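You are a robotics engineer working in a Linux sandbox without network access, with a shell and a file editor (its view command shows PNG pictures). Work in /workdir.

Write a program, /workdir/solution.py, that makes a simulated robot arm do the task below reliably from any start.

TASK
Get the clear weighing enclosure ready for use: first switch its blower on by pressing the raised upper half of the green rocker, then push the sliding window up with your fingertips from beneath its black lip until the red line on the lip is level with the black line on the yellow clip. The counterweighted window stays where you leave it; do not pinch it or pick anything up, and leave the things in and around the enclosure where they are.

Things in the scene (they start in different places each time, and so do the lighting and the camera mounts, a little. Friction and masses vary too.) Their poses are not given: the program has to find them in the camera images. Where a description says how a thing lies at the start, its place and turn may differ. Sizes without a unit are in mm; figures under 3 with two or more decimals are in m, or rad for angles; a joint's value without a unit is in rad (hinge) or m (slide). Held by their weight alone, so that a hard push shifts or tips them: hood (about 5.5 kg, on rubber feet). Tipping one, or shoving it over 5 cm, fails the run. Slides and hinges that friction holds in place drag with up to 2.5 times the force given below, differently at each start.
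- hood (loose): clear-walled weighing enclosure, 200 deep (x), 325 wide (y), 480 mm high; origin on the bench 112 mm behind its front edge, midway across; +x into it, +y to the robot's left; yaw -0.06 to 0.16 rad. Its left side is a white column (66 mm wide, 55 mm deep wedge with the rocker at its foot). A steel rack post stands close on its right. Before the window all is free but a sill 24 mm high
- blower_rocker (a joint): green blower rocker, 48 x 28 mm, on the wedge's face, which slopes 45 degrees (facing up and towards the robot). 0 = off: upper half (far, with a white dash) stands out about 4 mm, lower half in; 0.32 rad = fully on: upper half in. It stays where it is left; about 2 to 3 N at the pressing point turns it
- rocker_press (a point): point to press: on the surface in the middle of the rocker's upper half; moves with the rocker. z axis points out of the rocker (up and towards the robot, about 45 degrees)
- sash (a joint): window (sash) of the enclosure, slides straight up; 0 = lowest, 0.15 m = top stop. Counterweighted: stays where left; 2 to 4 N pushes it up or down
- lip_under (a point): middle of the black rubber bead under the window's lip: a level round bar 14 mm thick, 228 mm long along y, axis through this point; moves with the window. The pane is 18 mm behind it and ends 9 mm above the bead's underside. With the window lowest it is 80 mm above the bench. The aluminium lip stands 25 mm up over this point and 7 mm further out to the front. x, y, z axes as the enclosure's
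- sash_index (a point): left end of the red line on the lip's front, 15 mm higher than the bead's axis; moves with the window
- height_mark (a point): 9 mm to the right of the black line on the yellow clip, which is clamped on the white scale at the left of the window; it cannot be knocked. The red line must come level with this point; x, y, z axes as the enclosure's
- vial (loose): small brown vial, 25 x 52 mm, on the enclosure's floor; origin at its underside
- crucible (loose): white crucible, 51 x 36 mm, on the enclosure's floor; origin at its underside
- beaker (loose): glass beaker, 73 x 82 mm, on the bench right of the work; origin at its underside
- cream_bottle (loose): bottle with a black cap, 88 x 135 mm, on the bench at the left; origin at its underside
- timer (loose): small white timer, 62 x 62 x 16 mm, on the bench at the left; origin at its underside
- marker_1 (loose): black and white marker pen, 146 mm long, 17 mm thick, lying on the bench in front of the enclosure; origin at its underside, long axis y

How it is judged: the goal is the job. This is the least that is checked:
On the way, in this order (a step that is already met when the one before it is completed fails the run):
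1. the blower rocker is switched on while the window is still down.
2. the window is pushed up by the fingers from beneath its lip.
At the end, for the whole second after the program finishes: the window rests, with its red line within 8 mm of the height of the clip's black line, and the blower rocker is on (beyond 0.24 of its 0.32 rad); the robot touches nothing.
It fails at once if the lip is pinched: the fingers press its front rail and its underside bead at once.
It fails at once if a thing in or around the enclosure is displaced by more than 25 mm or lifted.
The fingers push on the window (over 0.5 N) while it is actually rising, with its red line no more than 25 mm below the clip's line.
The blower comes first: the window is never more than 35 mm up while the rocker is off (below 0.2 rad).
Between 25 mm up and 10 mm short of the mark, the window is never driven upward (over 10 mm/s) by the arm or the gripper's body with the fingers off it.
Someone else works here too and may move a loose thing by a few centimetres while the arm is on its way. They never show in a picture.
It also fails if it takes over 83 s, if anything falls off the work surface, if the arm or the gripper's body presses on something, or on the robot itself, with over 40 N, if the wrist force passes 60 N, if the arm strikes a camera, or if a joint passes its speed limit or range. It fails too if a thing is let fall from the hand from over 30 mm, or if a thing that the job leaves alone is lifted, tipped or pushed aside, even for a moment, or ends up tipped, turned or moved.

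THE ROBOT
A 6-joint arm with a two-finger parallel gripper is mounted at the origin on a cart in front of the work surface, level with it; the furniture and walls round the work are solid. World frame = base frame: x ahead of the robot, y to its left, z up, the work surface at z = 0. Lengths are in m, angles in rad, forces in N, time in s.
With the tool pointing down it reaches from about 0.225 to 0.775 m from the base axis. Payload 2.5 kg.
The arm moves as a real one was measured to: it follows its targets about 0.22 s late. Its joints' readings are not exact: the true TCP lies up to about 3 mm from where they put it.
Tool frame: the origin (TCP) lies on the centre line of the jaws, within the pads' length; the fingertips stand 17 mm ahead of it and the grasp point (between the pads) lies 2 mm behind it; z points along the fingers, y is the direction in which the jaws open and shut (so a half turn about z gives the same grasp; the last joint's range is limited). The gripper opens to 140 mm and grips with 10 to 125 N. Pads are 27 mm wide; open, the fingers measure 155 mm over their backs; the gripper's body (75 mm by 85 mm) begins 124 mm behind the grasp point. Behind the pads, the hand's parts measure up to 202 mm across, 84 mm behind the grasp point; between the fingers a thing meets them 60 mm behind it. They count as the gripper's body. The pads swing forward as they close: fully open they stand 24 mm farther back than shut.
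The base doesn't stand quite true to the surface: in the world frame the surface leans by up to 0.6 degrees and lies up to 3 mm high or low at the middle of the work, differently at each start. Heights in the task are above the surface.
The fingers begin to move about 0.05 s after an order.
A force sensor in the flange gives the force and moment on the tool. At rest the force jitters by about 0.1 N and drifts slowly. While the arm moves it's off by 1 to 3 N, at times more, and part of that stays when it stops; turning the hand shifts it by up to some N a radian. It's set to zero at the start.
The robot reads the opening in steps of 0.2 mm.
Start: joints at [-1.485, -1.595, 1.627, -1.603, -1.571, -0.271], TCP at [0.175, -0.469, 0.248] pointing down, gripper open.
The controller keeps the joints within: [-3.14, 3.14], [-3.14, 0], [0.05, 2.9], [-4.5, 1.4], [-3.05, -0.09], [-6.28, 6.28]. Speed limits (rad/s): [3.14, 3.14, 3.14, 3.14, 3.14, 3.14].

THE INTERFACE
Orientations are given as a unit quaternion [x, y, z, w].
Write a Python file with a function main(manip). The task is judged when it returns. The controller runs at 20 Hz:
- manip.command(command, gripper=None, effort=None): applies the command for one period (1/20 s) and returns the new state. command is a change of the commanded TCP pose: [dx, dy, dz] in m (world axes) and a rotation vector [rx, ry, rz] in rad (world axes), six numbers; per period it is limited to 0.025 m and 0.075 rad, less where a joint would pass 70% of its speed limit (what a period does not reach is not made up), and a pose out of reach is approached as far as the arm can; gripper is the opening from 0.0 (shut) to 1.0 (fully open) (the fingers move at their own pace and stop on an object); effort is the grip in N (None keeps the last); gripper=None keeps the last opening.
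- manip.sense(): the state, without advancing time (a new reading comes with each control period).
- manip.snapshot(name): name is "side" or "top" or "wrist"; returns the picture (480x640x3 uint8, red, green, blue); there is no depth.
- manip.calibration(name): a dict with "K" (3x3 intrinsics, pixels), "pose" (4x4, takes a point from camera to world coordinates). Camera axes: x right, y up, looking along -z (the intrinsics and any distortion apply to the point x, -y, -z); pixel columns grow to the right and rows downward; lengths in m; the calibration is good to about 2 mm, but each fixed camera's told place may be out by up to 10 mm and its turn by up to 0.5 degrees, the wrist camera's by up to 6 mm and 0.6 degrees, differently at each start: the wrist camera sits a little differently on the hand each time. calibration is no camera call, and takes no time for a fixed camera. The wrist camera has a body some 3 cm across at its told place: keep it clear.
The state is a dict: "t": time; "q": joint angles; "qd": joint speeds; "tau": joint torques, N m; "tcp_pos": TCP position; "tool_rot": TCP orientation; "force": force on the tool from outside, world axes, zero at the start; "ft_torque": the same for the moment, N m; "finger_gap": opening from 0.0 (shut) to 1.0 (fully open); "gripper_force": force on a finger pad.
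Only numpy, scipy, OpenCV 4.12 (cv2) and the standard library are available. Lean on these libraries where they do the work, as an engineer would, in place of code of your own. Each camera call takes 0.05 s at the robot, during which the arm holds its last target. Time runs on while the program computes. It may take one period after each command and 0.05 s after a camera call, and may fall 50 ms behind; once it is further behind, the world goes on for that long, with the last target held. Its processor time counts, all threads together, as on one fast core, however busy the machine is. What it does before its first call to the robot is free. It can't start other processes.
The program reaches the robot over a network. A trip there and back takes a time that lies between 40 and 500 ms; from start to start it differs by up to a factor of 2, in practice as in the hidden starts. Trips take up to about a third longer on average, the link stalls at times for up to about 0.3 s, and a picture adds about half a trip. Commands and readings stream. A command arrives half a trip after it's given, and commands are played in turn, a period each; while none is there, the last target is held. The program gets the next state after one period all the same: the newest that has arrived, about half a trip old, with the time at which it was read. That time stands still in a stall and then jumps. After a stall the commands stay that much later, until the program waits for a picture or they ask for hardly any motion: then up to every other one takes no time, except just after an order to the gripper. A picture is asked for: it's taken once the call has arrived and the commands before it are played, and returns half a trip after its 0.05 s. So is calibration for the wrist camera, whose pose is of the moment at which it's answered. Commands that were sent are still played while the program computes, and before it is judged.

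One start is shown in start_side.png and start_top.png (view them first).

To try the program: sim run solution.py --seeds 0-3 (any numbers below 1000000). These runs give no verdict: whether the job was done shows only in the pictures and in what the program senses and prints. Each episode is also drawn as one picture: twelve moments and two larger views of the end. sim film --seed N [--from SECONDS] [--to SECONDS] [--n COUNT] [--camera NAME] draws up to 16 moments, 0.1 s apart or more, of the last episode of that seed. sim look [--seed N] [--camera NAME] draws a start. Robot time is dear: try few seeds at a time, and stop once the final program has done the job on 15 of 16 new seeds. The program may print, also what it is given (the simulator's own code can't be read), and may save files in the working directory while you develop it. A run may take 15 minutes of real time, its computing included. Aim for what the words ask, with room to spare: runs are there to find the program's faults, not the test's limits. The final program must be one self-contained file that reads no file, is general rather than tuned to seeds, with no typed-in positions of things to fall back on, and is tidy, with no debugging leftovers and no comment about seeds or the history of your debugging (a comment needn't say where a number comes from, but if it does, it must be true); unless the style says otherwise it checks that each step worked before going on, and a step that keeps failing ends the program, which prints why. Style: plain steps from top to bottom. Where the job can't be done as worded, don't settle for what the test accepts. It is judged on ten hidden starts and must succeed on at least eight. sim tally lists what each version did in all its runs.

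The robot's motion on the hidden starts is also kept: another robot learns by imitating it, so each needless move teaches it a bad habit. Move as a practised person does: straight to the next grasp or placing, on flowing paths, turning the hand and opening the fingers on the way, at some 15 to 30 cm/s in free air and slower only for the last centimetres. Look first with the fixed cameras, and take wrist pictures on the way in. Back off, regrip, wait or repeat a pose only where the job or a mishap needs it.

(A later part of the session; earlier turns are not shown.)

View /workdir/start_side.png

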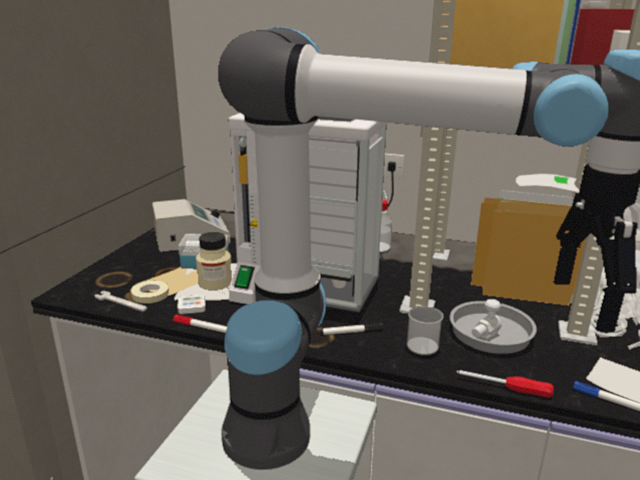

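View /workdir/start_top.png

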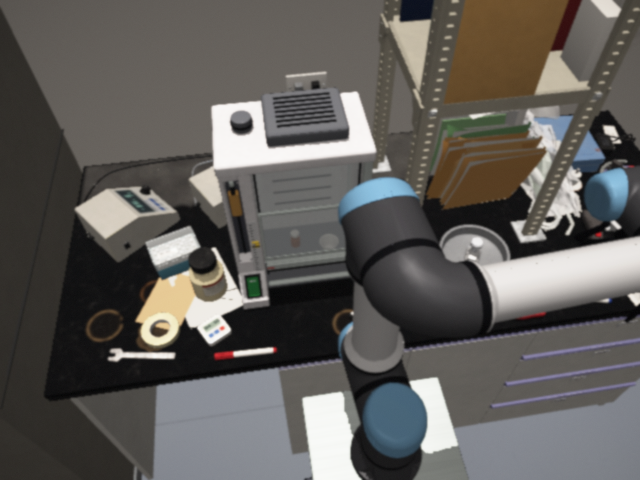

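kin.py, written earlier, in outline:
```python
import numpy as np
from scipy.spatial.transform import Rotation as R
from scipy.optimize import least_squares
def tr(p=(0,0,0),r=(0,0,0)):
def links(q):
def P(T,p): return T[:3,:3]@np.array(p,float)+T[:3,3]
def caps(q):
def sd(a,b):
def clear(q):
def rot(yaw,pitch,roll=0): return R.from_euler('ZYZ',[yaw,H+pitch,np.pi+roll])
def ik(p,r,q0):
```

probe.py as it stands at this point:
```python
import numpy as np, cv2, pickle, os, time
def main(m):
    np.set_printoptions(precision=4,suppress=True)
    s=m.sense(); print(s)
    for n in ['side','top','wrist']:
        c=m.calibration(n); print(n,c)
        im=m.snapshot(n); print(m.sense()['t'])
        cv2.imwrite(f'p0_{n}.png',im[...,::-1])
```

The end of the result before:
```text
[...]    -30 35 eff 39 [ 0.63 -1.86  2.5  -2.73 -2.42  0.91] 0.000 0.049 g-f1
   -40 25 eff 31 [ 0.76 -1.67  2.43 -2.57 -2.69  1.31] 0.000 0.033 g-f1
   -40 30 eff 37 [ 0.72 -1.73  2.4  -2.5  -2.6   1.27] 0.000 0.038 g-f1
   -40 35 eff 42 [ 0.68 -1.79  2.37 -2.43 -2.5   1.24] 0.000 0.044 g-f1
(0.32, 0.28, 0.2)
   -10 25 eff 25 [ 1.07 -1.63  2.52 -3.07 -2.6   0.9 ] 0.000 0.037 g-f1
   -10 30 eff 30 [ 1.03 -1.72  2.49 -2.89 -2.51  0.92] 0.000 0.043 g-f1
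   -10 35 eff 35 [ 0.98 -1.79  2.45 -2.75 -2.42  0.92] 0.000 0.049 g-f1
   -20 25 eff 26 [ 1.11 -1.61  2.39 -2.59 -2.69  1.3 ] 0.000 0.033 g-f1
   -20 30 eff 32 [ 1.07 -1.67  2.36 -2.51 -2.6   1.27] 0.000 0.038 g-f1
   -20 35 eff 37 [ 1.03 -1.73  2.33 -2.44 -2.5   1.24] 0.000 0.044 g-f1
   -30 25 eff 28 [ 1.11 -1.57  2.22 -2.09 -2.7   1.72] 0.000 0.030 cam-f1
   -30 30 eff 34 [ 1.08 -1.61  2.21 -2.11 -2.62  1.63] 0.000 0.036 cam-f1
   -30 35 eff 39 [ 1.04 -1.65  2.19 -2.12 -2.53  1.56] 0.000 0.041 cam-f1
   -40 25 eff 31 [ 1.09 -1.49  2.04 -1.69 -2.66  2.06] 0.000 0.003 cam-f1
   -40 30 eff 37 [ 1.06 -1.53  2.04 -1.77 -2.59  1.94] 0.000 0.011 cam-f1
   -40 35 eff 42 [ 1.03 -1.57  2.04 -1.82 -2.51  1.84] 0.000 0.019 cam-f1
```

```bash
cd /workdir; mkdir -p data; cat > probe.py <<'E'
import numpy as np, cv2, pickle, os, time, sys
from scipy.interpolate import CubicSpline
exec(open('/workdir/kin.py').read())
def main(m):
    np.set_printoptions(precision=4,suppress=True)
    s=m.sense(); cur=[np.array(s['tcp_pos']),R.from_quat(s['tool_rot']),np.array(s['q'])]
    log=[]
    def snap(n,cal=True):
        a=m.sense(); im=m.snapshot(n); b=m.sense(); c=m.calibration(n)
        log.append(dict(n=n,im=im,s=b,c=c)); print(n,a['t'],b['t'],m.sense()['t'],b['tcp_pos'],b['finger_gap'],b['force'])
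    def goq(qs,T,g=None):
        qs=[cur[2]]+qs; sp=CubicSpline(np.linspace(0,1,len(qs)),qs,bc_type='clamped');n=int(T*20)
        for u in np.arange(1,n+1)/n:
            t=links(sp(u))[-1];r=R.from_matrix(t[:3,:3])
            m.command(np.r_[t[:3,3]-cur[0],(r*cur[1].inv()).as_rotvec()],gripper=g);cur[:2]=t[:3,3],r
        cur[2]=qs[-1]
        for i in range(10): m.command(np.zeros(6))
    snap('top');snap('side');snap('wrist')
    im=log[0]['im'].astype(int);g=(im[...,1]-np.maximum(im[...,0],im[...,2])>30)[230:330,200:330]
    v,u=np.nonzero(g);c=log[0]['c'];Pp=c['pose'];r=Pp[:3,:3]@(np.linalg.inv(c['K'])@[u.mean()+200,v.mean()+230,1]*[1,-1,-1]);rk=Pp[:3,3]+r*(.045-Pp[2,3])/r[2];print('rocker',rk)
    def Q(d,yaw,pit): 
        q,e=ik(rk+d,rot(np.radians(yaw),np.radians(pit)),np.array([.6,-1.4,2.4,-3.2,-2.2,0.6]));print(q,e);return q
    goq([np.array([-.3,-2.05,2.1,-1.7,-1.7,0]),Q([-.12,-.03,.14],-5,35)],5,0.);snap('wrist');snap('top');snap('side')
    for d,y,p in [([-.09,0.0,.14],-20,30),([-.07,.0,.06],-10,30),([-.04,0,.03],-10,30),([-.07,-.08,.06],-25,30),([-.03,-.10,.03],-25,30),([-.03,-.10,.14],-25,30),([-.06,-.08,.13],5,25),([-.06,-.08,.10],0,45)]:
        goq([Q(d,y,p)],1.5);snap('wrist')
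    snap('top');snap('side')
    k=len([f for f in os.listdir('/workdir/data') if f.startswith('sv')])
    pickle.dump(log,open(f'/workdir/data/sv{k}.pkl','wb'))
E
cat > t2.py <<'E'
from kin import *
from scipy.interpolate import CubicSpline
np.set_printoptions(precision=2,suppress=True)
q,e=ik(np.array([.32,.24,.185]),rot(np.radians(-5),np.radians(35)),np.array([.6,-1.4,2.4,-3.2,-2.2,0.6]))
sp=CubicSpline([0,.5,1],[Q0,[-.3,-2.05,2.1,-1.7,-1.7,0],q],bc_type='clamped')
for u in np.linspace(0,1,21): print(sp(u),links(sp(u))[-1][:3,3],clear(sp(u)))
E
python t2.py
```

```text
[-1.49 -1.59  1.63 -1.6  -1.57 -0.27] [ 0.17 -0.47  0.25] (np.float64(0.1048888765785314), 'w2b-f1')
[-1.47 -1.61  1.63 -1.6  -1.57 -0.27] [ 0.18 -0.46  0.25] (np.float64(0.10488911593150792), 'w2b-f1')
[-1.42 -1.63  1.65 -1.58 -1.57 -0.27] [ 0.2  -0.44  0.25] (np.float64(0.10488947721565599), 'w2b-f1')
[-1.34 -1.68  1.68 -1.56 -1.56 -0.26] [ 0.23 -0.4   0.26] (np.float64(0.10488944751047198), 'w2b-f1')
[-1.24 -1.73  1.72 -1.54 -1.56 -0.24] [ 0.27 -0.35  0.26] (np.float64(0.10488886789288838), 'w2b-f1')
[-1.11 -1.79  1.77 -1.52 -1.57 -0.22] [ 0.29 -0.29  0.26] (np.float64(0.10488807606964191), 'w2b-f1')
[-0.97 -1.86  1.83 -1.52 -1.58 -0.2 ] [ 0.31 -0.23  0.25] (np.float64(0.10488773336734507), 'w2b-f1')
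[-0.81 -1.92  1.89 -1.53 -1.59 -0.16] [ 0.33 -0.16  0.25] (np.float64(0.10486377823800803), 'w2b-f1')
[-0.65 -1.97  1.96 -1.56 -1.62 -0.12] [ 0.33 -0.1   0.23] (np.float64(0.10341949448975576), 'g-f1')
[-0.47 -2.02  2.03 -1.61 -1.65 -0.06] [ 0.33 -0.05  0.22] (np.float64(0.10114571762622285), 'g-f1')
[-0.3  -2.05  2.1  -1.7  -1.7   0.  ] [ 0.33 -0.01  0.21] (np.float64(0.09805649209953907), 'g-f1')
[-0.13 -2.06  2.17 -1.82 -1.76  0.08] [0.34 0.03 0.19] (np.float64(0.09406739528089811), 'g-f1')
[ 0.04 -2.06  2.25 -1.97 -1.83  0.16] [0.35 0.07 0.18] (np.float64(0.08933583419744981), 'g-f1')
[ 0.21 -2.05  2.32 -2.13 -1.91  0.25] [0.35 0.1  0.17] (np.float64(0.08410003746244621), 'g-f1')
[ 0.36 -2.03  2.39 -2.3  -1.99  0.33] [0.36 0.13 0.16] (np.float64(0.07862450137394703), 'g-f1')
[ 0.49 -2.01  2.45 -2.47 -2.06  0.42] [0.35 0.17 0.16] (np.float64(0.07319740910539788), 'g-f1')
[ 0.61 -1.98  2.51 -2.63 -2.13  0.5 ] [0.35 0.19 0.17] (np.float64(0.06812099411217754), 'g-f1')
[ 0.71 -1.95  2.55 -2.77 -2.2   0.56] [0.34 0.22 0.17] (np.float64(0.06369707919236575), 'g-f1')
[ 0.79 -1.93  2.59 -2.89 -2.25  0.62] [0.33 0.23 0.18] (np.float64(0.0602131361593112), 'g-f1')
[ 0.83 -1.91  2.61 -2.96 -2.28  0.65] [0.32 0.24 0.18] (np.float64(0.05793625405501992), 'g-f1')
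[ 0.85 -1.91  2.62 -2.99 -2.29  0.66] [0.32 0.24 0.19] (np.float64(0.057120548841287526), 'g-f1')
```

```bash
cd /workdir; sim run probe.py --seeds 0; python - <<'E'
import pickle,cv2,numpy as np
L=pickle.load(open('data/sv0.pkl','rb'))
ims=[l['im'][...,::-1] for l in L if l['n']=='wrist'][1:]
cv2.imwrite('c.png',np.vstack([np.hstack(ims[i:i+3]) for i in (0,3,6)]))
E
```

View /workdir/c.png

```text
seed 0: stopped at 14.23 s: the force at the wrist passed 60 N (14.23 s)
  peaks (forces smoothed over 0.04 s; joint_speed as a share of its limit): {'wrist_N': 60.04, 'joint_speed': 0.26}
  printed:
    top 0.0 0.1833 0.1833 [ 0.1746 -0.4685  0.2482] 0.9997499999999999 [0.1013 0.1397 0.0425]
    side 0.1833 0.4583 0.4583 [ 0.1746 -0.4685  0.2482] 0.9997499999999999 [ 0.0504 -0.1729  0.1288]
    wrist 0.4583 0.7 0.8417 [ 0.1746 -0.4685  0.2482] 0.9997499999999999 [-0.1925 -0.0772  0.0641]
    rocker [0.4351 0.2176 0.045 ]
    [ 0.6776 -2.1148  2.7292 -2.9855 -2.1739  0.5032] 4.896995569464435e-13
    wrist 6.3667 6.6333 6.775 [0.3151 0.1876 0.185 ] 0.0 [-5.0239 -3.8174 -6.6071]
    top 6.775 7.05 7.05 [0.3151 0.1876 0.185 ] 0.0 [-4.8811 -4.056  -6.6351]
    side 7.05 7.325 7.325 [0.3151 0.1876 0.185 ] 0.0 [-4.8381 -3.7922 -6.5934]
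    [ 0.8981 -1.7208  2.5276 -2.8811 -2.5341  0.9799] 4.4649417496600563e-10
    wrist 9.325 9.6167 9.7583 [0.3451 0.2176 0.185 ] 0.0 [-3.3608 -3.9083 -6.6457]
    [ 0.7594 -1.3606  2.705  -3.7153 -2.341   0.5944] 1.5681900222830336e-14
    wrist 11.775 12.05 12.1833 [0.3651 0.2176 0.105 ] 0.0 [-4.1608 -3.6699 -6.5973]
    [ 0.681  -1.1707  2.6731 -3.9222 -2.2834  0.5222] 1.1190392473769961e-08
seed 0 drawn, picture: /workdir/pics/film_2_0.png
1 run
Traceback (most recent call last):
  File "<stdin>", line 2, in <module>
FileNotFoundError: [Errno 2] No such file or directory: 'data/sv0.pkl'
```

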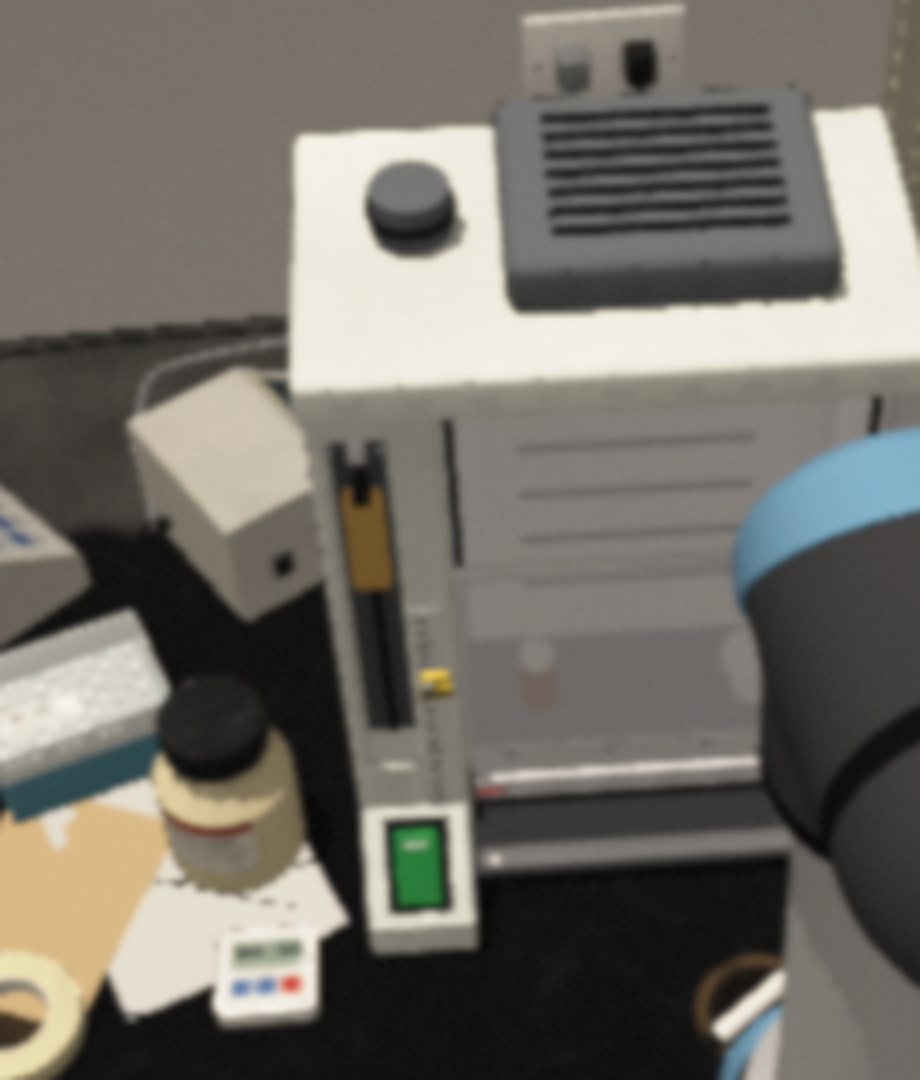

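View /workdir/pics/film_2_0.png

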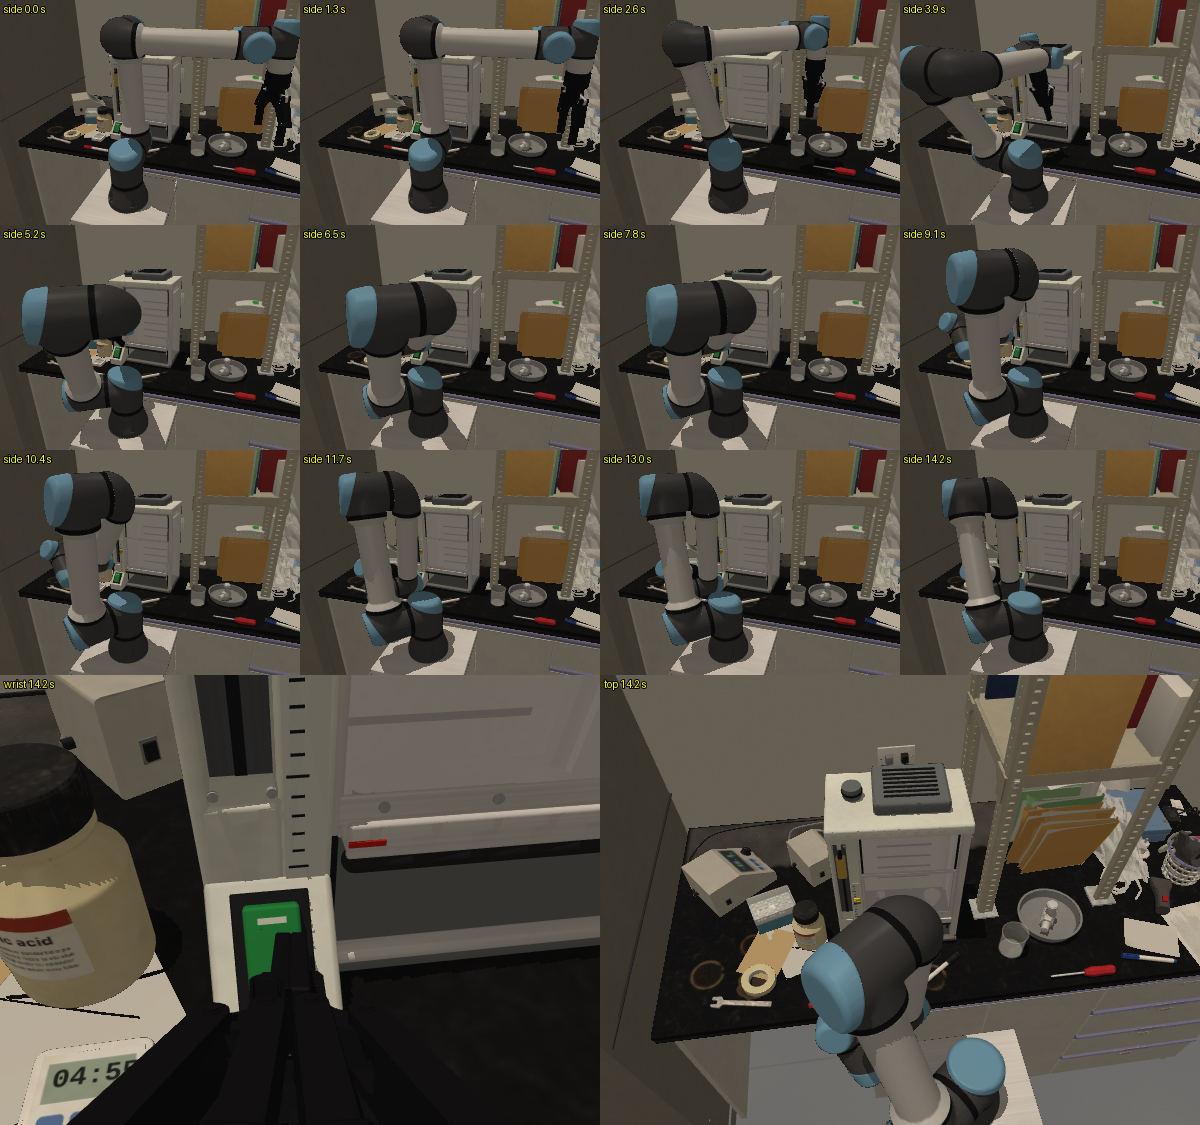

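```bash
cd /workdir; python - <<'E'
s=open('probe.py').read()
a=s.index("    for d,y,p in");b=s.index("        goq([Q(d,y,p)]")
s=s[:a]+"    for d,y,p in [([-.08,0.0,.16],-20,30),([-.09,.0,.07],-5,30),([-.08,0.03,.05],-15,30),([-.08,-.05,.07],-30,30),([-.04,-.10,.05],-30,30),([-.04,-.08,.15],-25,30),([-.06,-.03,.16],5,28),([-.06,-.05,.10],0,45)]:\n"+s[b:]
open('probe.py','w').write(s)
E
sim run probe.py --seeds 0; cat > mont.py <<'E'
import pickle,cv2,numpy as np,sys
L=pickle.load(open(sys.argv[1],'rb'))
ims=[l['im'][...,::-1] for l in L if l['n']=='wrist'][1:]
while len(ims)%3: ims.append(ims[0]*0)
cv2.imwrite('c.png',np.vstack([np.hstack(ims[i:i+3]) for i in range(0,len(ims),3)]))
E
python mont.py data/sv0.pkl
```

View /workdir/c.png

```text
seed 0: ran (28.99 s)
  peaks (forces smoothed over 0.04 s; joint_speed as a share of its limit): {'wrist_N': 0.45, 'joint_speed': 0.28}
  printed:
    top 0.0 0.1833 0.1833 [ 0.1746 -0.4685  0.2482] 0.9997499999999999 [0.1013 0.1397 0.0425]
    side 0.1833 0.4583 0.4583 [ 0.1746 -0.4685  0.2482] 0.9997499999999999 [ 0.0504 -0.1729  0.1288]
    wrist 0.4583 0.7 0.8417 [ 0.1746 -0.4685  0.2482] 0.9997499999999999 [-0.1925 -0.0772  0.0641]
    rocker [0.4351 0.2176 0.045 ]
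    [ 0.6776 -2.1148  2.7292 -2.9855 -2.1739  0.5032] 4.896995569464435e-13
    wrist 6.3667 6.6333 6.775 [0.3151 0.1876 0.185 ] 0.0 [-5.0239 -3.8174 -6.6071]
    top 6.775 7.05 7.05 [0.3151 0.1876 0.185 ] 0.0 [-4.8811 -4.056  -6.6351]
    side 7.05 7.325 7.325 [0.3151 0.1876 0.185 ] 0.0 [-4.8381 -3.7922 -6.5934]
    [ 0.872  -1.7559  2.4927 -2.8431 -2.5211  0.9406] 7.570068460971413e-10
    wrist 9.325 9.6167 9.7583 [0.3551 0.2176 0.205 ] 0.0 [-3.3871 -3.8698 -6.7277]
    [ 0.7511 -1.438   2.7774 -3.7687 -2.2704  0.5074] 9.912846932191854e-10
    wrist 11.775 12.05 12.1833 [0.3451 0.2176 0.115 ] 0.0 [-4.3117 -3.9189 -6.7352]
    [ 0.9048 -1.3297  2.5929 -3.4321 -2.4918  0.8631] 1.3661264827713458e-12
    wrist 14.1833 14.4583 14.6083 [0.3551 0.2476 0.095 ] 0.0 [-4.0775 -3.8472 -6.5511]
    [ 0.8082 -1.5135  2.5995 -3.0459 -2.5707  1.1174] 2.437556267942398e-10
    wrist 16.6 16.8833 17.0167 [0.3551 0.1677 0.115 ] 0.0 [-1.9489 -2.8026 -7.1126]
    [ 0.5821 -1.3475  2.6743 -3.5581 -2.456   0.7836] 3.940597848028915e-15
    wrist 19.025 19.3167 19.4583 [0.3951 0.1177 0.095 ] 0.0 [-2.0801 -3.1859 -6.9502]
    [ 0.6002 -1.7635  2.5882 -3.1184 -2.4118  0.7016] 9.984758228553936e-11
    wrist 21.4583 21.75 21.9 [0.3951 0.1376 0.195 ] 0.0 [-2.7256 -2.4999 -7.4226]
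    [ 0.2639 -2.099   2.823  -3.3703 -1.7266  0.0836] 2.0308754677955676e-13
    wrist 23.8917 24.375 24.5 [0.3753 0.1877 0.2053] -0.0 [-4.8863 -5.0013 -7.2945]
    [ 0.2096 -2.1142  2.712  -2.9429 -1.7185  0.1493] 1.802558102781404e-13
    wrist 26.5167 26.8083 27.1167 [0.3751 0.1677 0.145 ] 0.0 [-7.143  -4.7554 -5.4719]
    top 27.1167 27.375 27.375 [0.3751 0.1676 0.145 ] 0.0 [-7.2093 -4.5904 -5.4582]
    side 27.375 27.625 27.625 [0.3751 0.1676 0.145 ] 0.0 [-6.9766 -4.7145 -5.3744]
seed 0 drawn, picture: /workdir/pics/film_3_0.png
1 run
```

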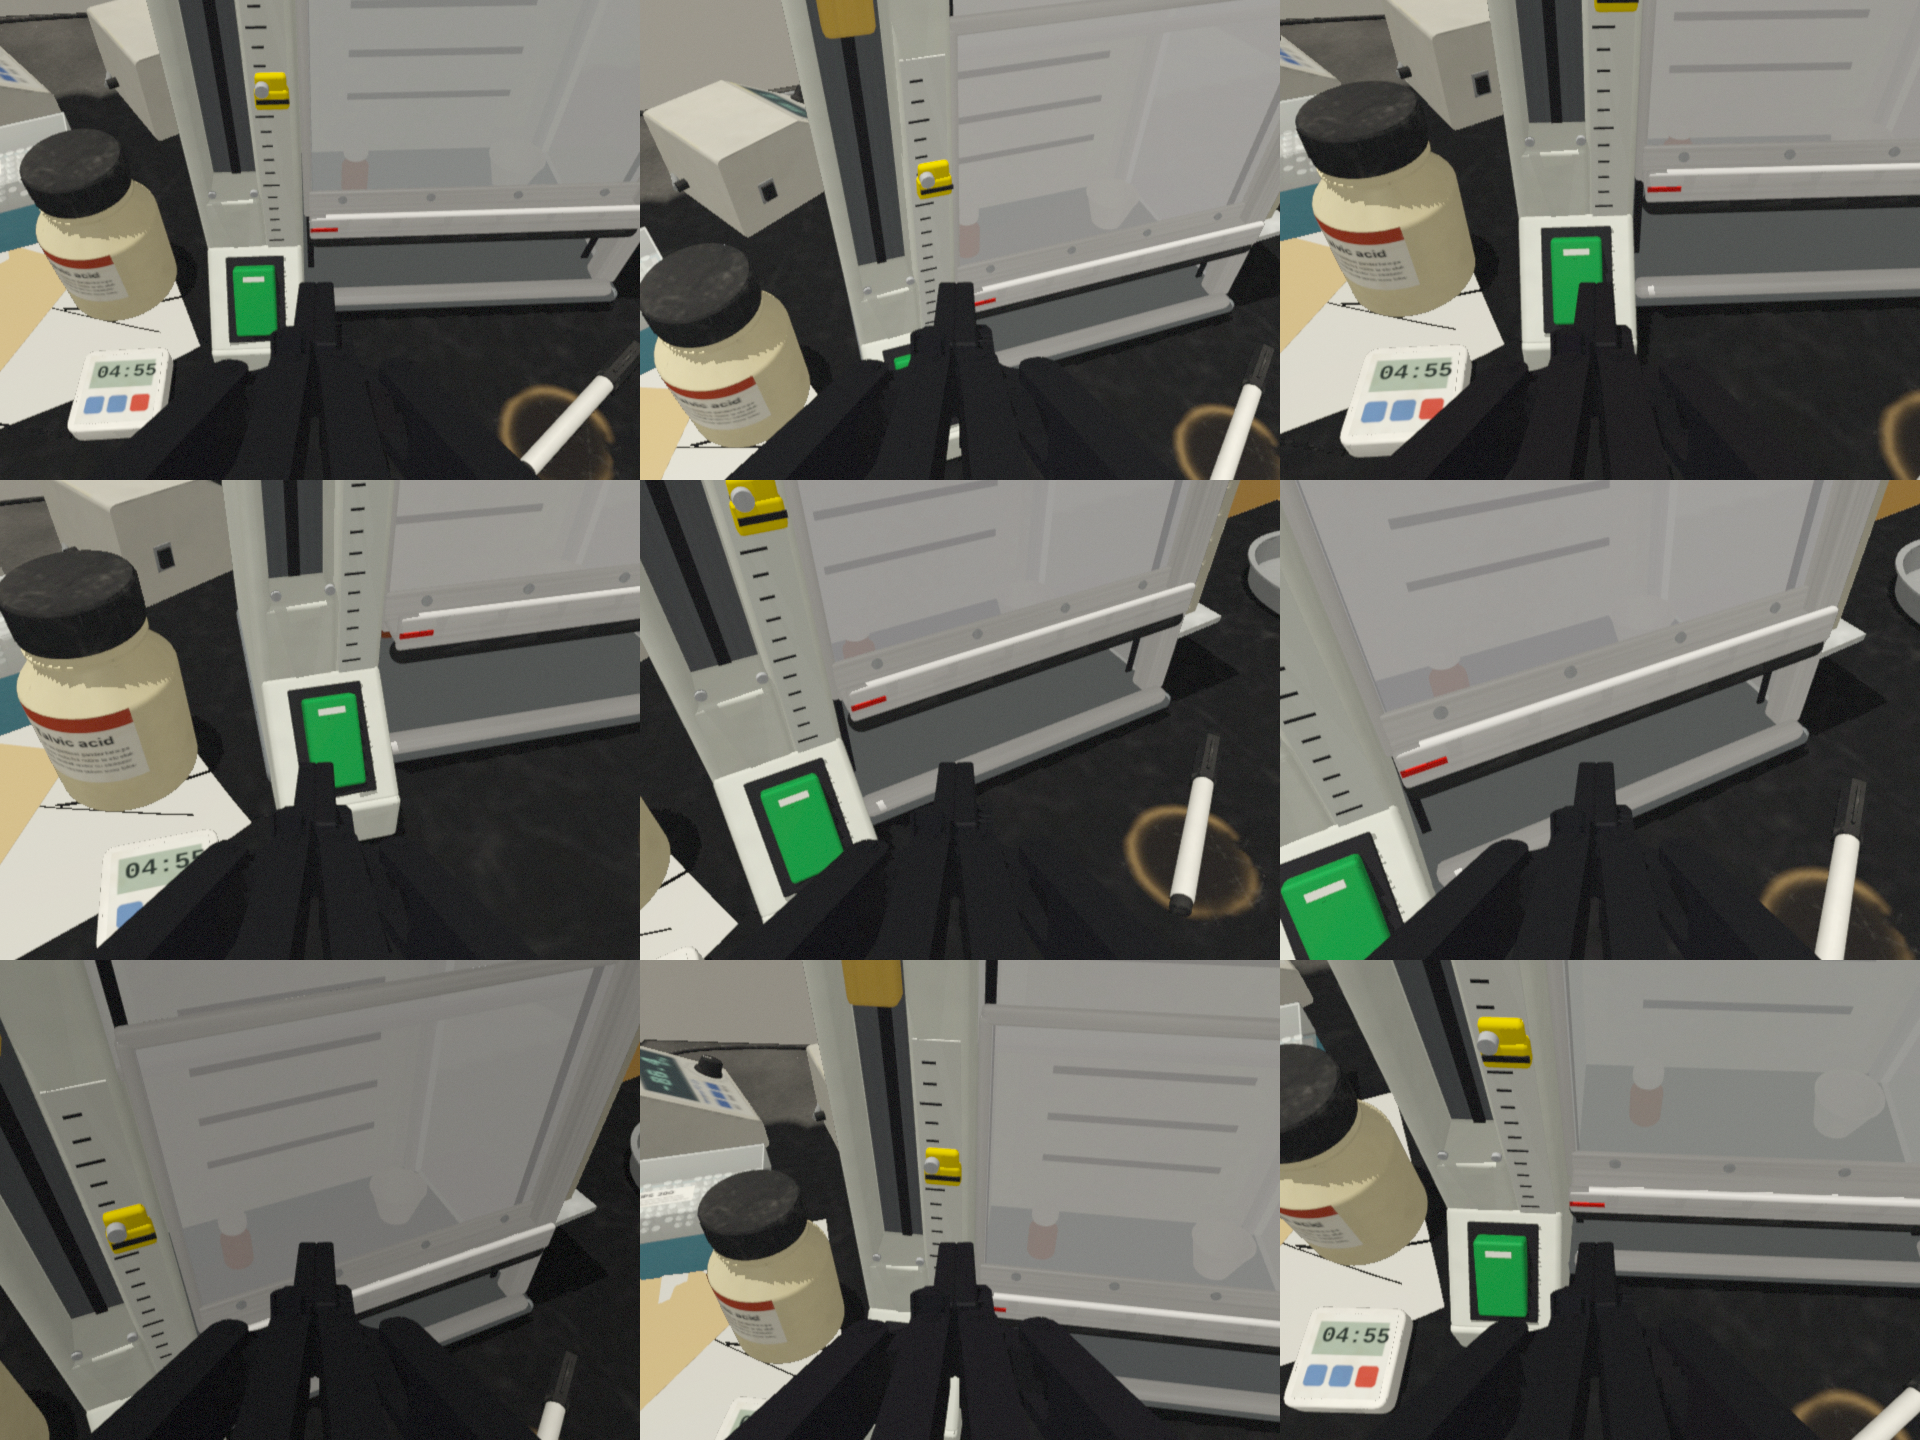

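```bash
cd /workdir; python - <<'E'
import pickle,cv2,numpy as np
L=[l for l in pickle.load(open('data/sv0.pkl','rb')) if l['n']=='wrist'][1:]
def cr(i,x,y,w=160,h=160,g=.7): return (255*(cv2.resize(L[i]['im'][y:y+h,x:x+w,::-1],(640,640),interpolation=cv2.INTER_CUBIC)/255.)**g).astype('uint8')
cv2.imwrite('c.png',np.vstack([np.hstack([cr(0,200,210),cr(0,230,50,80,80),cr(3,350,90)]),np.hstack([cr(5,80,220),cr(5,460,100),cr(7,240,240)])]))
E
```

View /workdir/c.png

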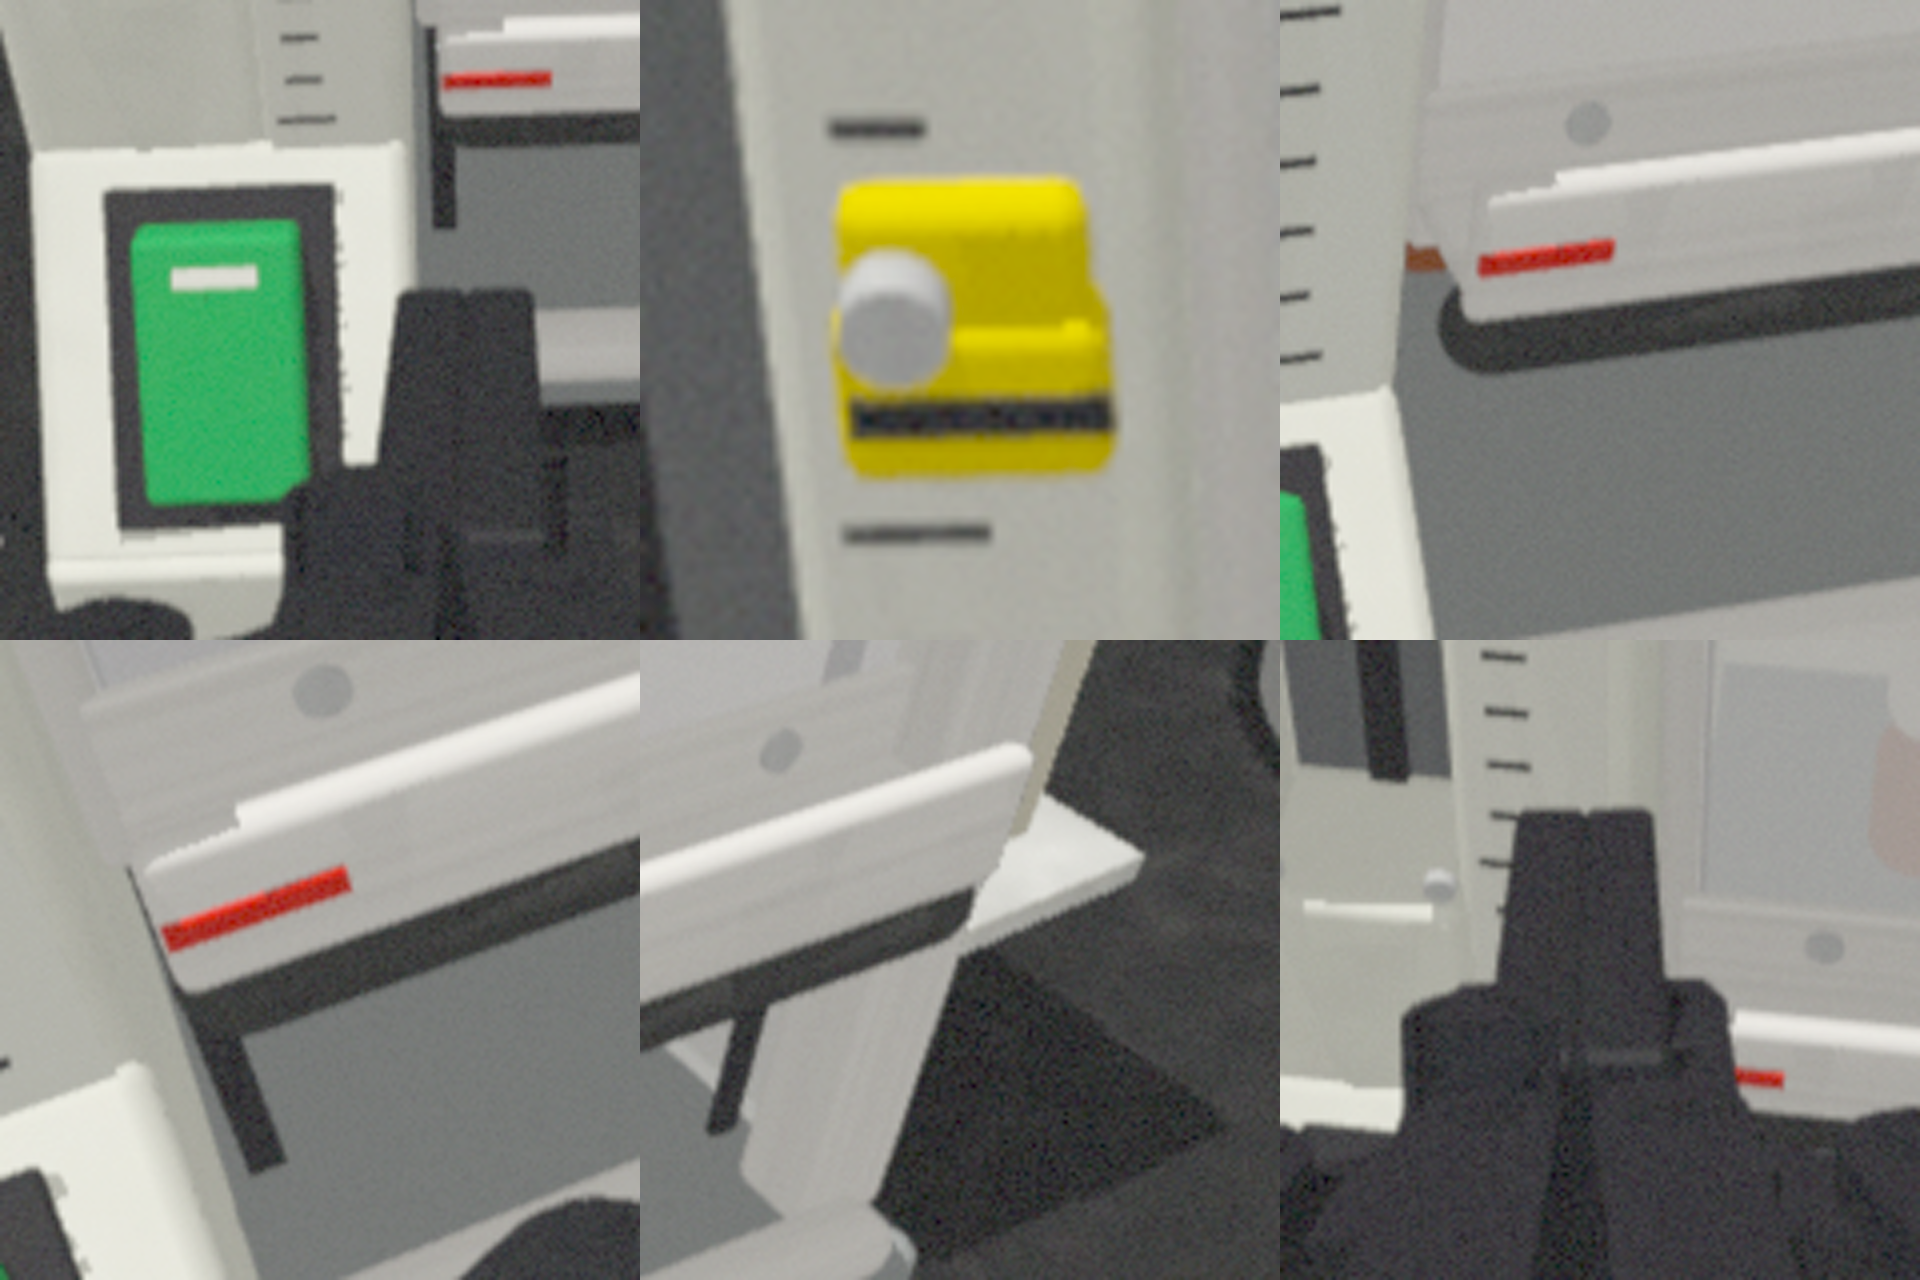

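```bash
cd /workdir; cat > det.py <<'E'
import numpy as np,cv2,pickle
from scipy.spatial.transform import Rotation as R
from scipy.optimize import least_squares
def blobs(mask,amin=10):
    n,lab,st,c=cv2.connectedComponentsWithStats(mask.astype('uint8'))
    return [np.argwhere(lab==i)[:,::-1] for i in range(1,n) if st[i,4]>=amin]
def hull(p,shape):
    m=np.zeros(shape[:2],'uint8');cv2.fillConvexPoly(m,cv2.convexHull(p.astype('int32')),1);return m>0
def detect(im):
    hsv=cv2.cvtColor(im,cv2.COLOR_RGB2HSV);h,s,v=[hsv[...,i].astype(int) for i in range(3)];o={}
    g=blobs((abs(h-68)<15)&(s>110)&(v>45),1200)
    if g:
        g=max(g,key=len);H=cv2.erode(hull(g,im.shape).astype('uint8'),np.ones((5,5)))>0
        r=im[...,0].astype(float);lo=np.median(r[H]);hi=np.percentile(r[H],98.5)
        d=blobs(H&(r>(lo+hi)/2));
        if d:o['dash']=max(d,key=len).mean(0)
    y=blobs(cv2.morphologyEx(((abs(h-27)<5)&(s>190)&(v>70)).astype('uint8'),cv2.MORPH_CLOSE,np.ones((11,11))),500)
    if y:
        y=max(y,key=len)
        if y[:,1].min()>0:
            H=hull(y,im.shape);r=im[...,0].astype(float);o['yel']=np.argwhere(H)[:,::-1].mean(0)
            d=blobs(H&(r<.55*np.median(r[H])));o['clip']=max(d,key=len).mean(0)
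    for p in blobs(((h<6)|(h>174))&(s>150)&(v>90),50):
        (c,(a,b),_)=cv2.minAreaRect(p.astype('float32'))
        if max(a,b)>3.5*min(a,b) and 20<max(a,b)<60:o['red']=p.mean(0)
    return o
E
cat > ba.py <<'E'
from det import *
import sys
np.set_printoptions(precision=4,suppress=True)
L=[l for l in pickle.load(open(sys.argv[1],'rb')) if l['n']=='wrist'][1:]
D=[detect(l['im']) for l in L]
if 'sv0' in sys.argv[1]: D[1].pop('red',0);D[7].pop('red',0);D[5].pop('dash',0)
for d in D:print(d)
def T(s):
    t=np.eye(4);t[:3,:3]=R.from_quat(s['tool_rot']).as_matrix();t[:3,3]=s['tcp_pos'];return t
for l in L[:3]:print((np.linalg.inv(T(l['s']))@l['c']['pose'])[:3])
K=L[0]['c']['K'];names=['dash','red','clip','yel']
def cam(l,x):
    E=np.eye(4);E[:3,:3]=R.from_rotvec(x[3:6]).as_matrix();E[:3,3]=x[:3];return l['c']['pose']@E
def pr(P,p):
    c=(p-P[:3,3])@P[:3,:3]*[1,-1,-1];return (c@K.T)[...,:2]/c[...,2:]
def f(x):
    r=[x[:3]/.004*.3,x[3:6]/.006*.3]
    for l,d in zip(L,D):
        for i,n in enumerate(names):
            if n in d:r.append((pr(cam(l,x),x[6+3*i:9+3*i])-d[n])*(.2 if n=='yel' else 1))
    return np.concatenate(r)
s=least_squares(f,np.r_[np.zeros(6),[.45,.2,.1]*4],loss='soft_l1');x=s.x
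print(x[:6],x[6:].reshape(-1,3),s.fun.round(1),np.sqrt(np.diag(np.linalg.inv(s.jac.T@s.jac)))*.3,sep='\n')
C=np.linalg.inv(T(L[0]['s']))@cam(L[0],x);print('tip',pr(C,np.array([[.0135,0,.017],[.011,0,.017],[.0135,.0075,.017],[.0135,-.0075,.017]])))
E
python ba.py data/sv0.pkl
```

```text
{'dash': array([252.7845, 279.1293]), 'yel': array([271.0415,  90.8267]), 'clip': array([271.4218, 101.6871]), 'red': array([324.101 , 229.5152])}
{'yel': array([293.1486, 179.0085]), 'clip': array([295.3923, 189.5538])}
{'dash': array([295.5172, 251.6724]), 'red': array([383.8101, 188.8987])}
{'dash': array([331.3229, 230.3698]), 'red': array([415.8765, 154.    ])}
{'dash': array([153.1082, 318.0909]), 'red': array([228.4719, 223.0955])}
{'red': array([143.4756, 286.8599])}
{'yel': array([128.519 , 268.1922]), 'clip': array([133.2392, 281.0902])}
{'yel': array([302.4901, 206.4687]), 'clip': array([302.3182, 217.7597])}
{'dash': array([217.1637, 294.1988]), 'yel': array([224.2803,  82.287 ]), 'clip': array([225.9226,  98.6839]), 'red': array([306.5643, 244.0429])}
[[ 0.0002  0.97    0.2429  0.0803]
 [ 1.     -0.0001 -0.0004  0.0053]
 [-0.0004  0.2429 -0.97   -0.2073]]
[[ 0.0002  0.97    0.2429  0.0803]
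 [ 1.     -0.0001 -0.0005  0.0053]
 [-0.0005  0.2429 -0.97   -0.2073]]
[[ 0.0003  0.97    0.243   0.0803]
 [ 1.     -0.0002 -0.0004  0.0053]
 [-0.0003  0.243  -0.97   -0.2073]]
[-0.0049  0.0074  0.001   0.0006 -0.0097 -0.0074]
[[0.4196 0.2239 0.0886]
 [0.4341 0.1745 0.117 ]
 [0.4361 0.201  0.2152]
 [0.4392 0.2011 0.2198]]
[-0.4  0.6  0.1  0.  -0.5 -0.4 -0.1 -0.1 -0.6  0.1  0.8  0.3  0.   0.
 -0.1 -0.3 -0.1 -0.1  0.7 -0.4  0.6 -0.4 -0.   0.1  0.1  0.2 -0.1  0.6
 -0.4  0.3  0.7 -0.1 -0.2 -0.5 -0.  -0.1  0.3  0.5  0.1  0.1 -0.2 -0.2
 -0.6 -0.2 -0.7  0.1 -0.1  0.1]
[0.0007 0.0006 0.0007 0.0014 0.0017 0.0013 0.0004 0.0005 0.0008 0.0004
 0.0005 0.0009 0.0004 0.0005 0.001  0.0016 0.0006 0.0016]
tip [[319.426  286.4462]
 [319.4681 291.8402]
 [336.4675 286.3081]
 [302.3735 286.5843]]
```

```bash
cd /workdir; cat > ba2.py <<'E'
from det import *
from scipy.ndimage import map_coordinates,gaussian_filter1d
import sys
np.set_printoptions(precision=4,suppress=True,linewidth=150)
L=[l for l in pickle.load(open('data/sv0.pkl','rb')) if l['n']=='wrist'][1:]
D=[detect(l['im']) for l in L]
D[1].pop('red',0);D[7].pop('red',0);D[5].pop('dash',0)
def T(s):
    t=np.eye(4);t[:3,:3]=R.from_quat(s['tool_rot']).as_matrix();t[:3,3]=s['tcp_pos'];return t
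K=L[0]['c']['K'];c=.5**.5;U=np.array([c,0,c]);N=np.array([-c,0,c]);Y=np.array([0,1.,0])
p0=dict(cx=-.0049,cy=.0074,cz=.001,rx=0,ry=-.0097,rz=-.0074,x=.411,y=.2239,yaw=0.,zb=.072,bl=.029,bw=.019,du=.017,dn=.005,redx=.023,redy=-.049,redz=.117,clx=.025,cly=-.023,clz=.215,ex=.023,ez=.108,bx=.03,bz=.102,slope=0.,ty=0)
names=list(p0)
def cam(l,p):
    E=np.eye(4);E[:3,:3]=R.from_rotvec([p['rx'],p['ry'],p['rz']]).as_matrix();E[:3,3]=p['cx'],p['cy'],p['cz'];return l['c']['pose']@E
def pr(P,p):
    c=(p-P[:3,3])@P[:3,:3]*[1,-1,-1];return (c@K.T)[...,:2]/c[...,2:]
def feats(l,p):
    H=np.eye(4);H[:3,:3]=R.from_euler('z',p['yaw']).as_matrix();H[:2,3]=p['x'],p['y'];C=np.linalg.inv(H)@cam(l,p);B=np.array([0,0,p['zb']])
    pts=dict(dash=B+p['du']*U+p['dn']*N,red=[p['redx'],p['redy'],p['redz']],clip=[p['clx'],p['cly'],p['clz']])
    q=[B+a*p['bl']*U+b*p['bw']*Y for a,b in ((1,1),(1,-1),(-1,-1),(-1,1))]
    ed=[(q[i],q[(i+1)%4]) for i in range(4)]+[([p['ex'],-.07,p['ez']],[p['ex'],-.24,p['ez']])]
    v=np.array([p['bx'],0,p['bz']])-C[:3,3];w=np.array([v[2],0,-v[0]]);w*=.007/np.linalg.norm(w);b=np.array([p['bx'],0,p['bz']])+w
    ed.append((b-.2*Y,b-.07*Y))
    ed=[pr(C,np.array(e)) for e in ed]
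    Ct=np.linalg.inv(T(l['s']))@cam(l,p)
    t=pr(Ct,np.array([[.0135,-.0075,-.02],[.0135,-.0075,.017],[.0135,.0075,.017],[.0135,.0075,-.02]]))
    ed+=[t[0:2],t[1:3],t[2:4]]
    return {k:pr(C,np.array(v)) for k,v in pts.items()},ed
def search(g,e,reach,hand):
    d=e[1]-e[0];d/=np.linalg.norm(d);n=np.array([d[1],-d[0]]);s=np.arange(-reach,reach+.1,.25)
    P=np.linspace(e[0],e[1],14)[2:-2];o=[]
    for p in P:
        if not(5<p[0]<635 and 5<p[1]<475):continue
        if hand and p[1]>270 and abs(p[0]-318)<32+max(0,p[1]-310)*1.7:continue
        pp=p+s[:,None]*n;v=map_coordinates(g,pp.T[::-1],order=1);gr=gaussian_filter1d(v,3,order=1);i=gr.argmax()
        if gr[i]>1.5 and 0<i<len(s)-1:o.append(pp[i])
    return np.array(o).reshape(-1,2)
x=np.array(list(p0.values()))
for reach in (9,5,3):
    p=dict(zip(names,x));O=[[search(cv2.cvtColor(l['im'],7).astype(float),e,reach,i<6) for i,e in enumerate(feats(l,p)[1])] for l in L]
    def f(x):
        p=dict(zip(names,x));r=[x[:3]/.004,x[3:6]/.006,x[-2:]]
        for l,d,o in zip(L,D,O):
            pts,ed=feats(l,p)
            for k in pts:
                if k in d:r.append((pts[k]-d[k])/.4)
            for e,q in zip(ed,o):
                t=e[1]-e[0];r.append((q-e[0])@[t[1],-t[0]]/np.linalg.norm(t)/1.)
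        return np.concatenate(r)
    s=least_squares(f,x,loss='soft_l1',x_scale=.001);x=s.x;print(np.median(abs(s.fun)),np.std(s.fun))
sd=np.sqrt(np.diag(np.linalg.pinv(s.jac.T@s.jac)))
for n,v,e in zip(names,x,sd):print(n,round(v*1000,1),round(e*1000,1))
ims=[];p=dict(zip(names,x))
for l,o in zip(L,O):
    im=l['im'][...,::-1].copy();pts,ed=feats(l,p)
    for e,q in zip(ed,o):
        cv2.line(im,*[tuple(int(round(a)) for a in b) for b in e],(255,0,0))
        for a in q:cv2.circle(im,tuple(int(round(b)) for b in a),1,(0,0,255))
    ims.append(im)
cv2.imwrite('c.png',np.vstack([np.hstack(ims[i:i+3]) for i in (0,3,6)]))
E
python ba2.py
```

View /workdir/c.png

```text
0.2457638219882426 2.175341761356319
0.22775951119666696 0.5049629628328699
0.24603720577255958 0.49039334851373584
cx -1.8 0.3
cy 5.4 0.3
cz -0.1 0.4
rx 0.3 1.0
ry -3.1 1.6
rz -9.8 1.0
x 416.6 0.3
y 223.1 0.2
yaw -56.6 2.3
zb 66.4 0.4
bl 30.2 0.2
bw 20.2 0.1
du 15.7 0.2
dn 13.0 0.8
redx 19.3 0.5
redy -48.6 0.2
redz 114.7 0.4
clx 20.5 0.8
cly -22.2 0.2
clz 212.5 0.6
ex 20.6 0.6
ez 104.6 0.4
bx 27.1 0.6
bz 99.1 0.5
slope 0.0 1000.0
ty -0.0 1000.0
```

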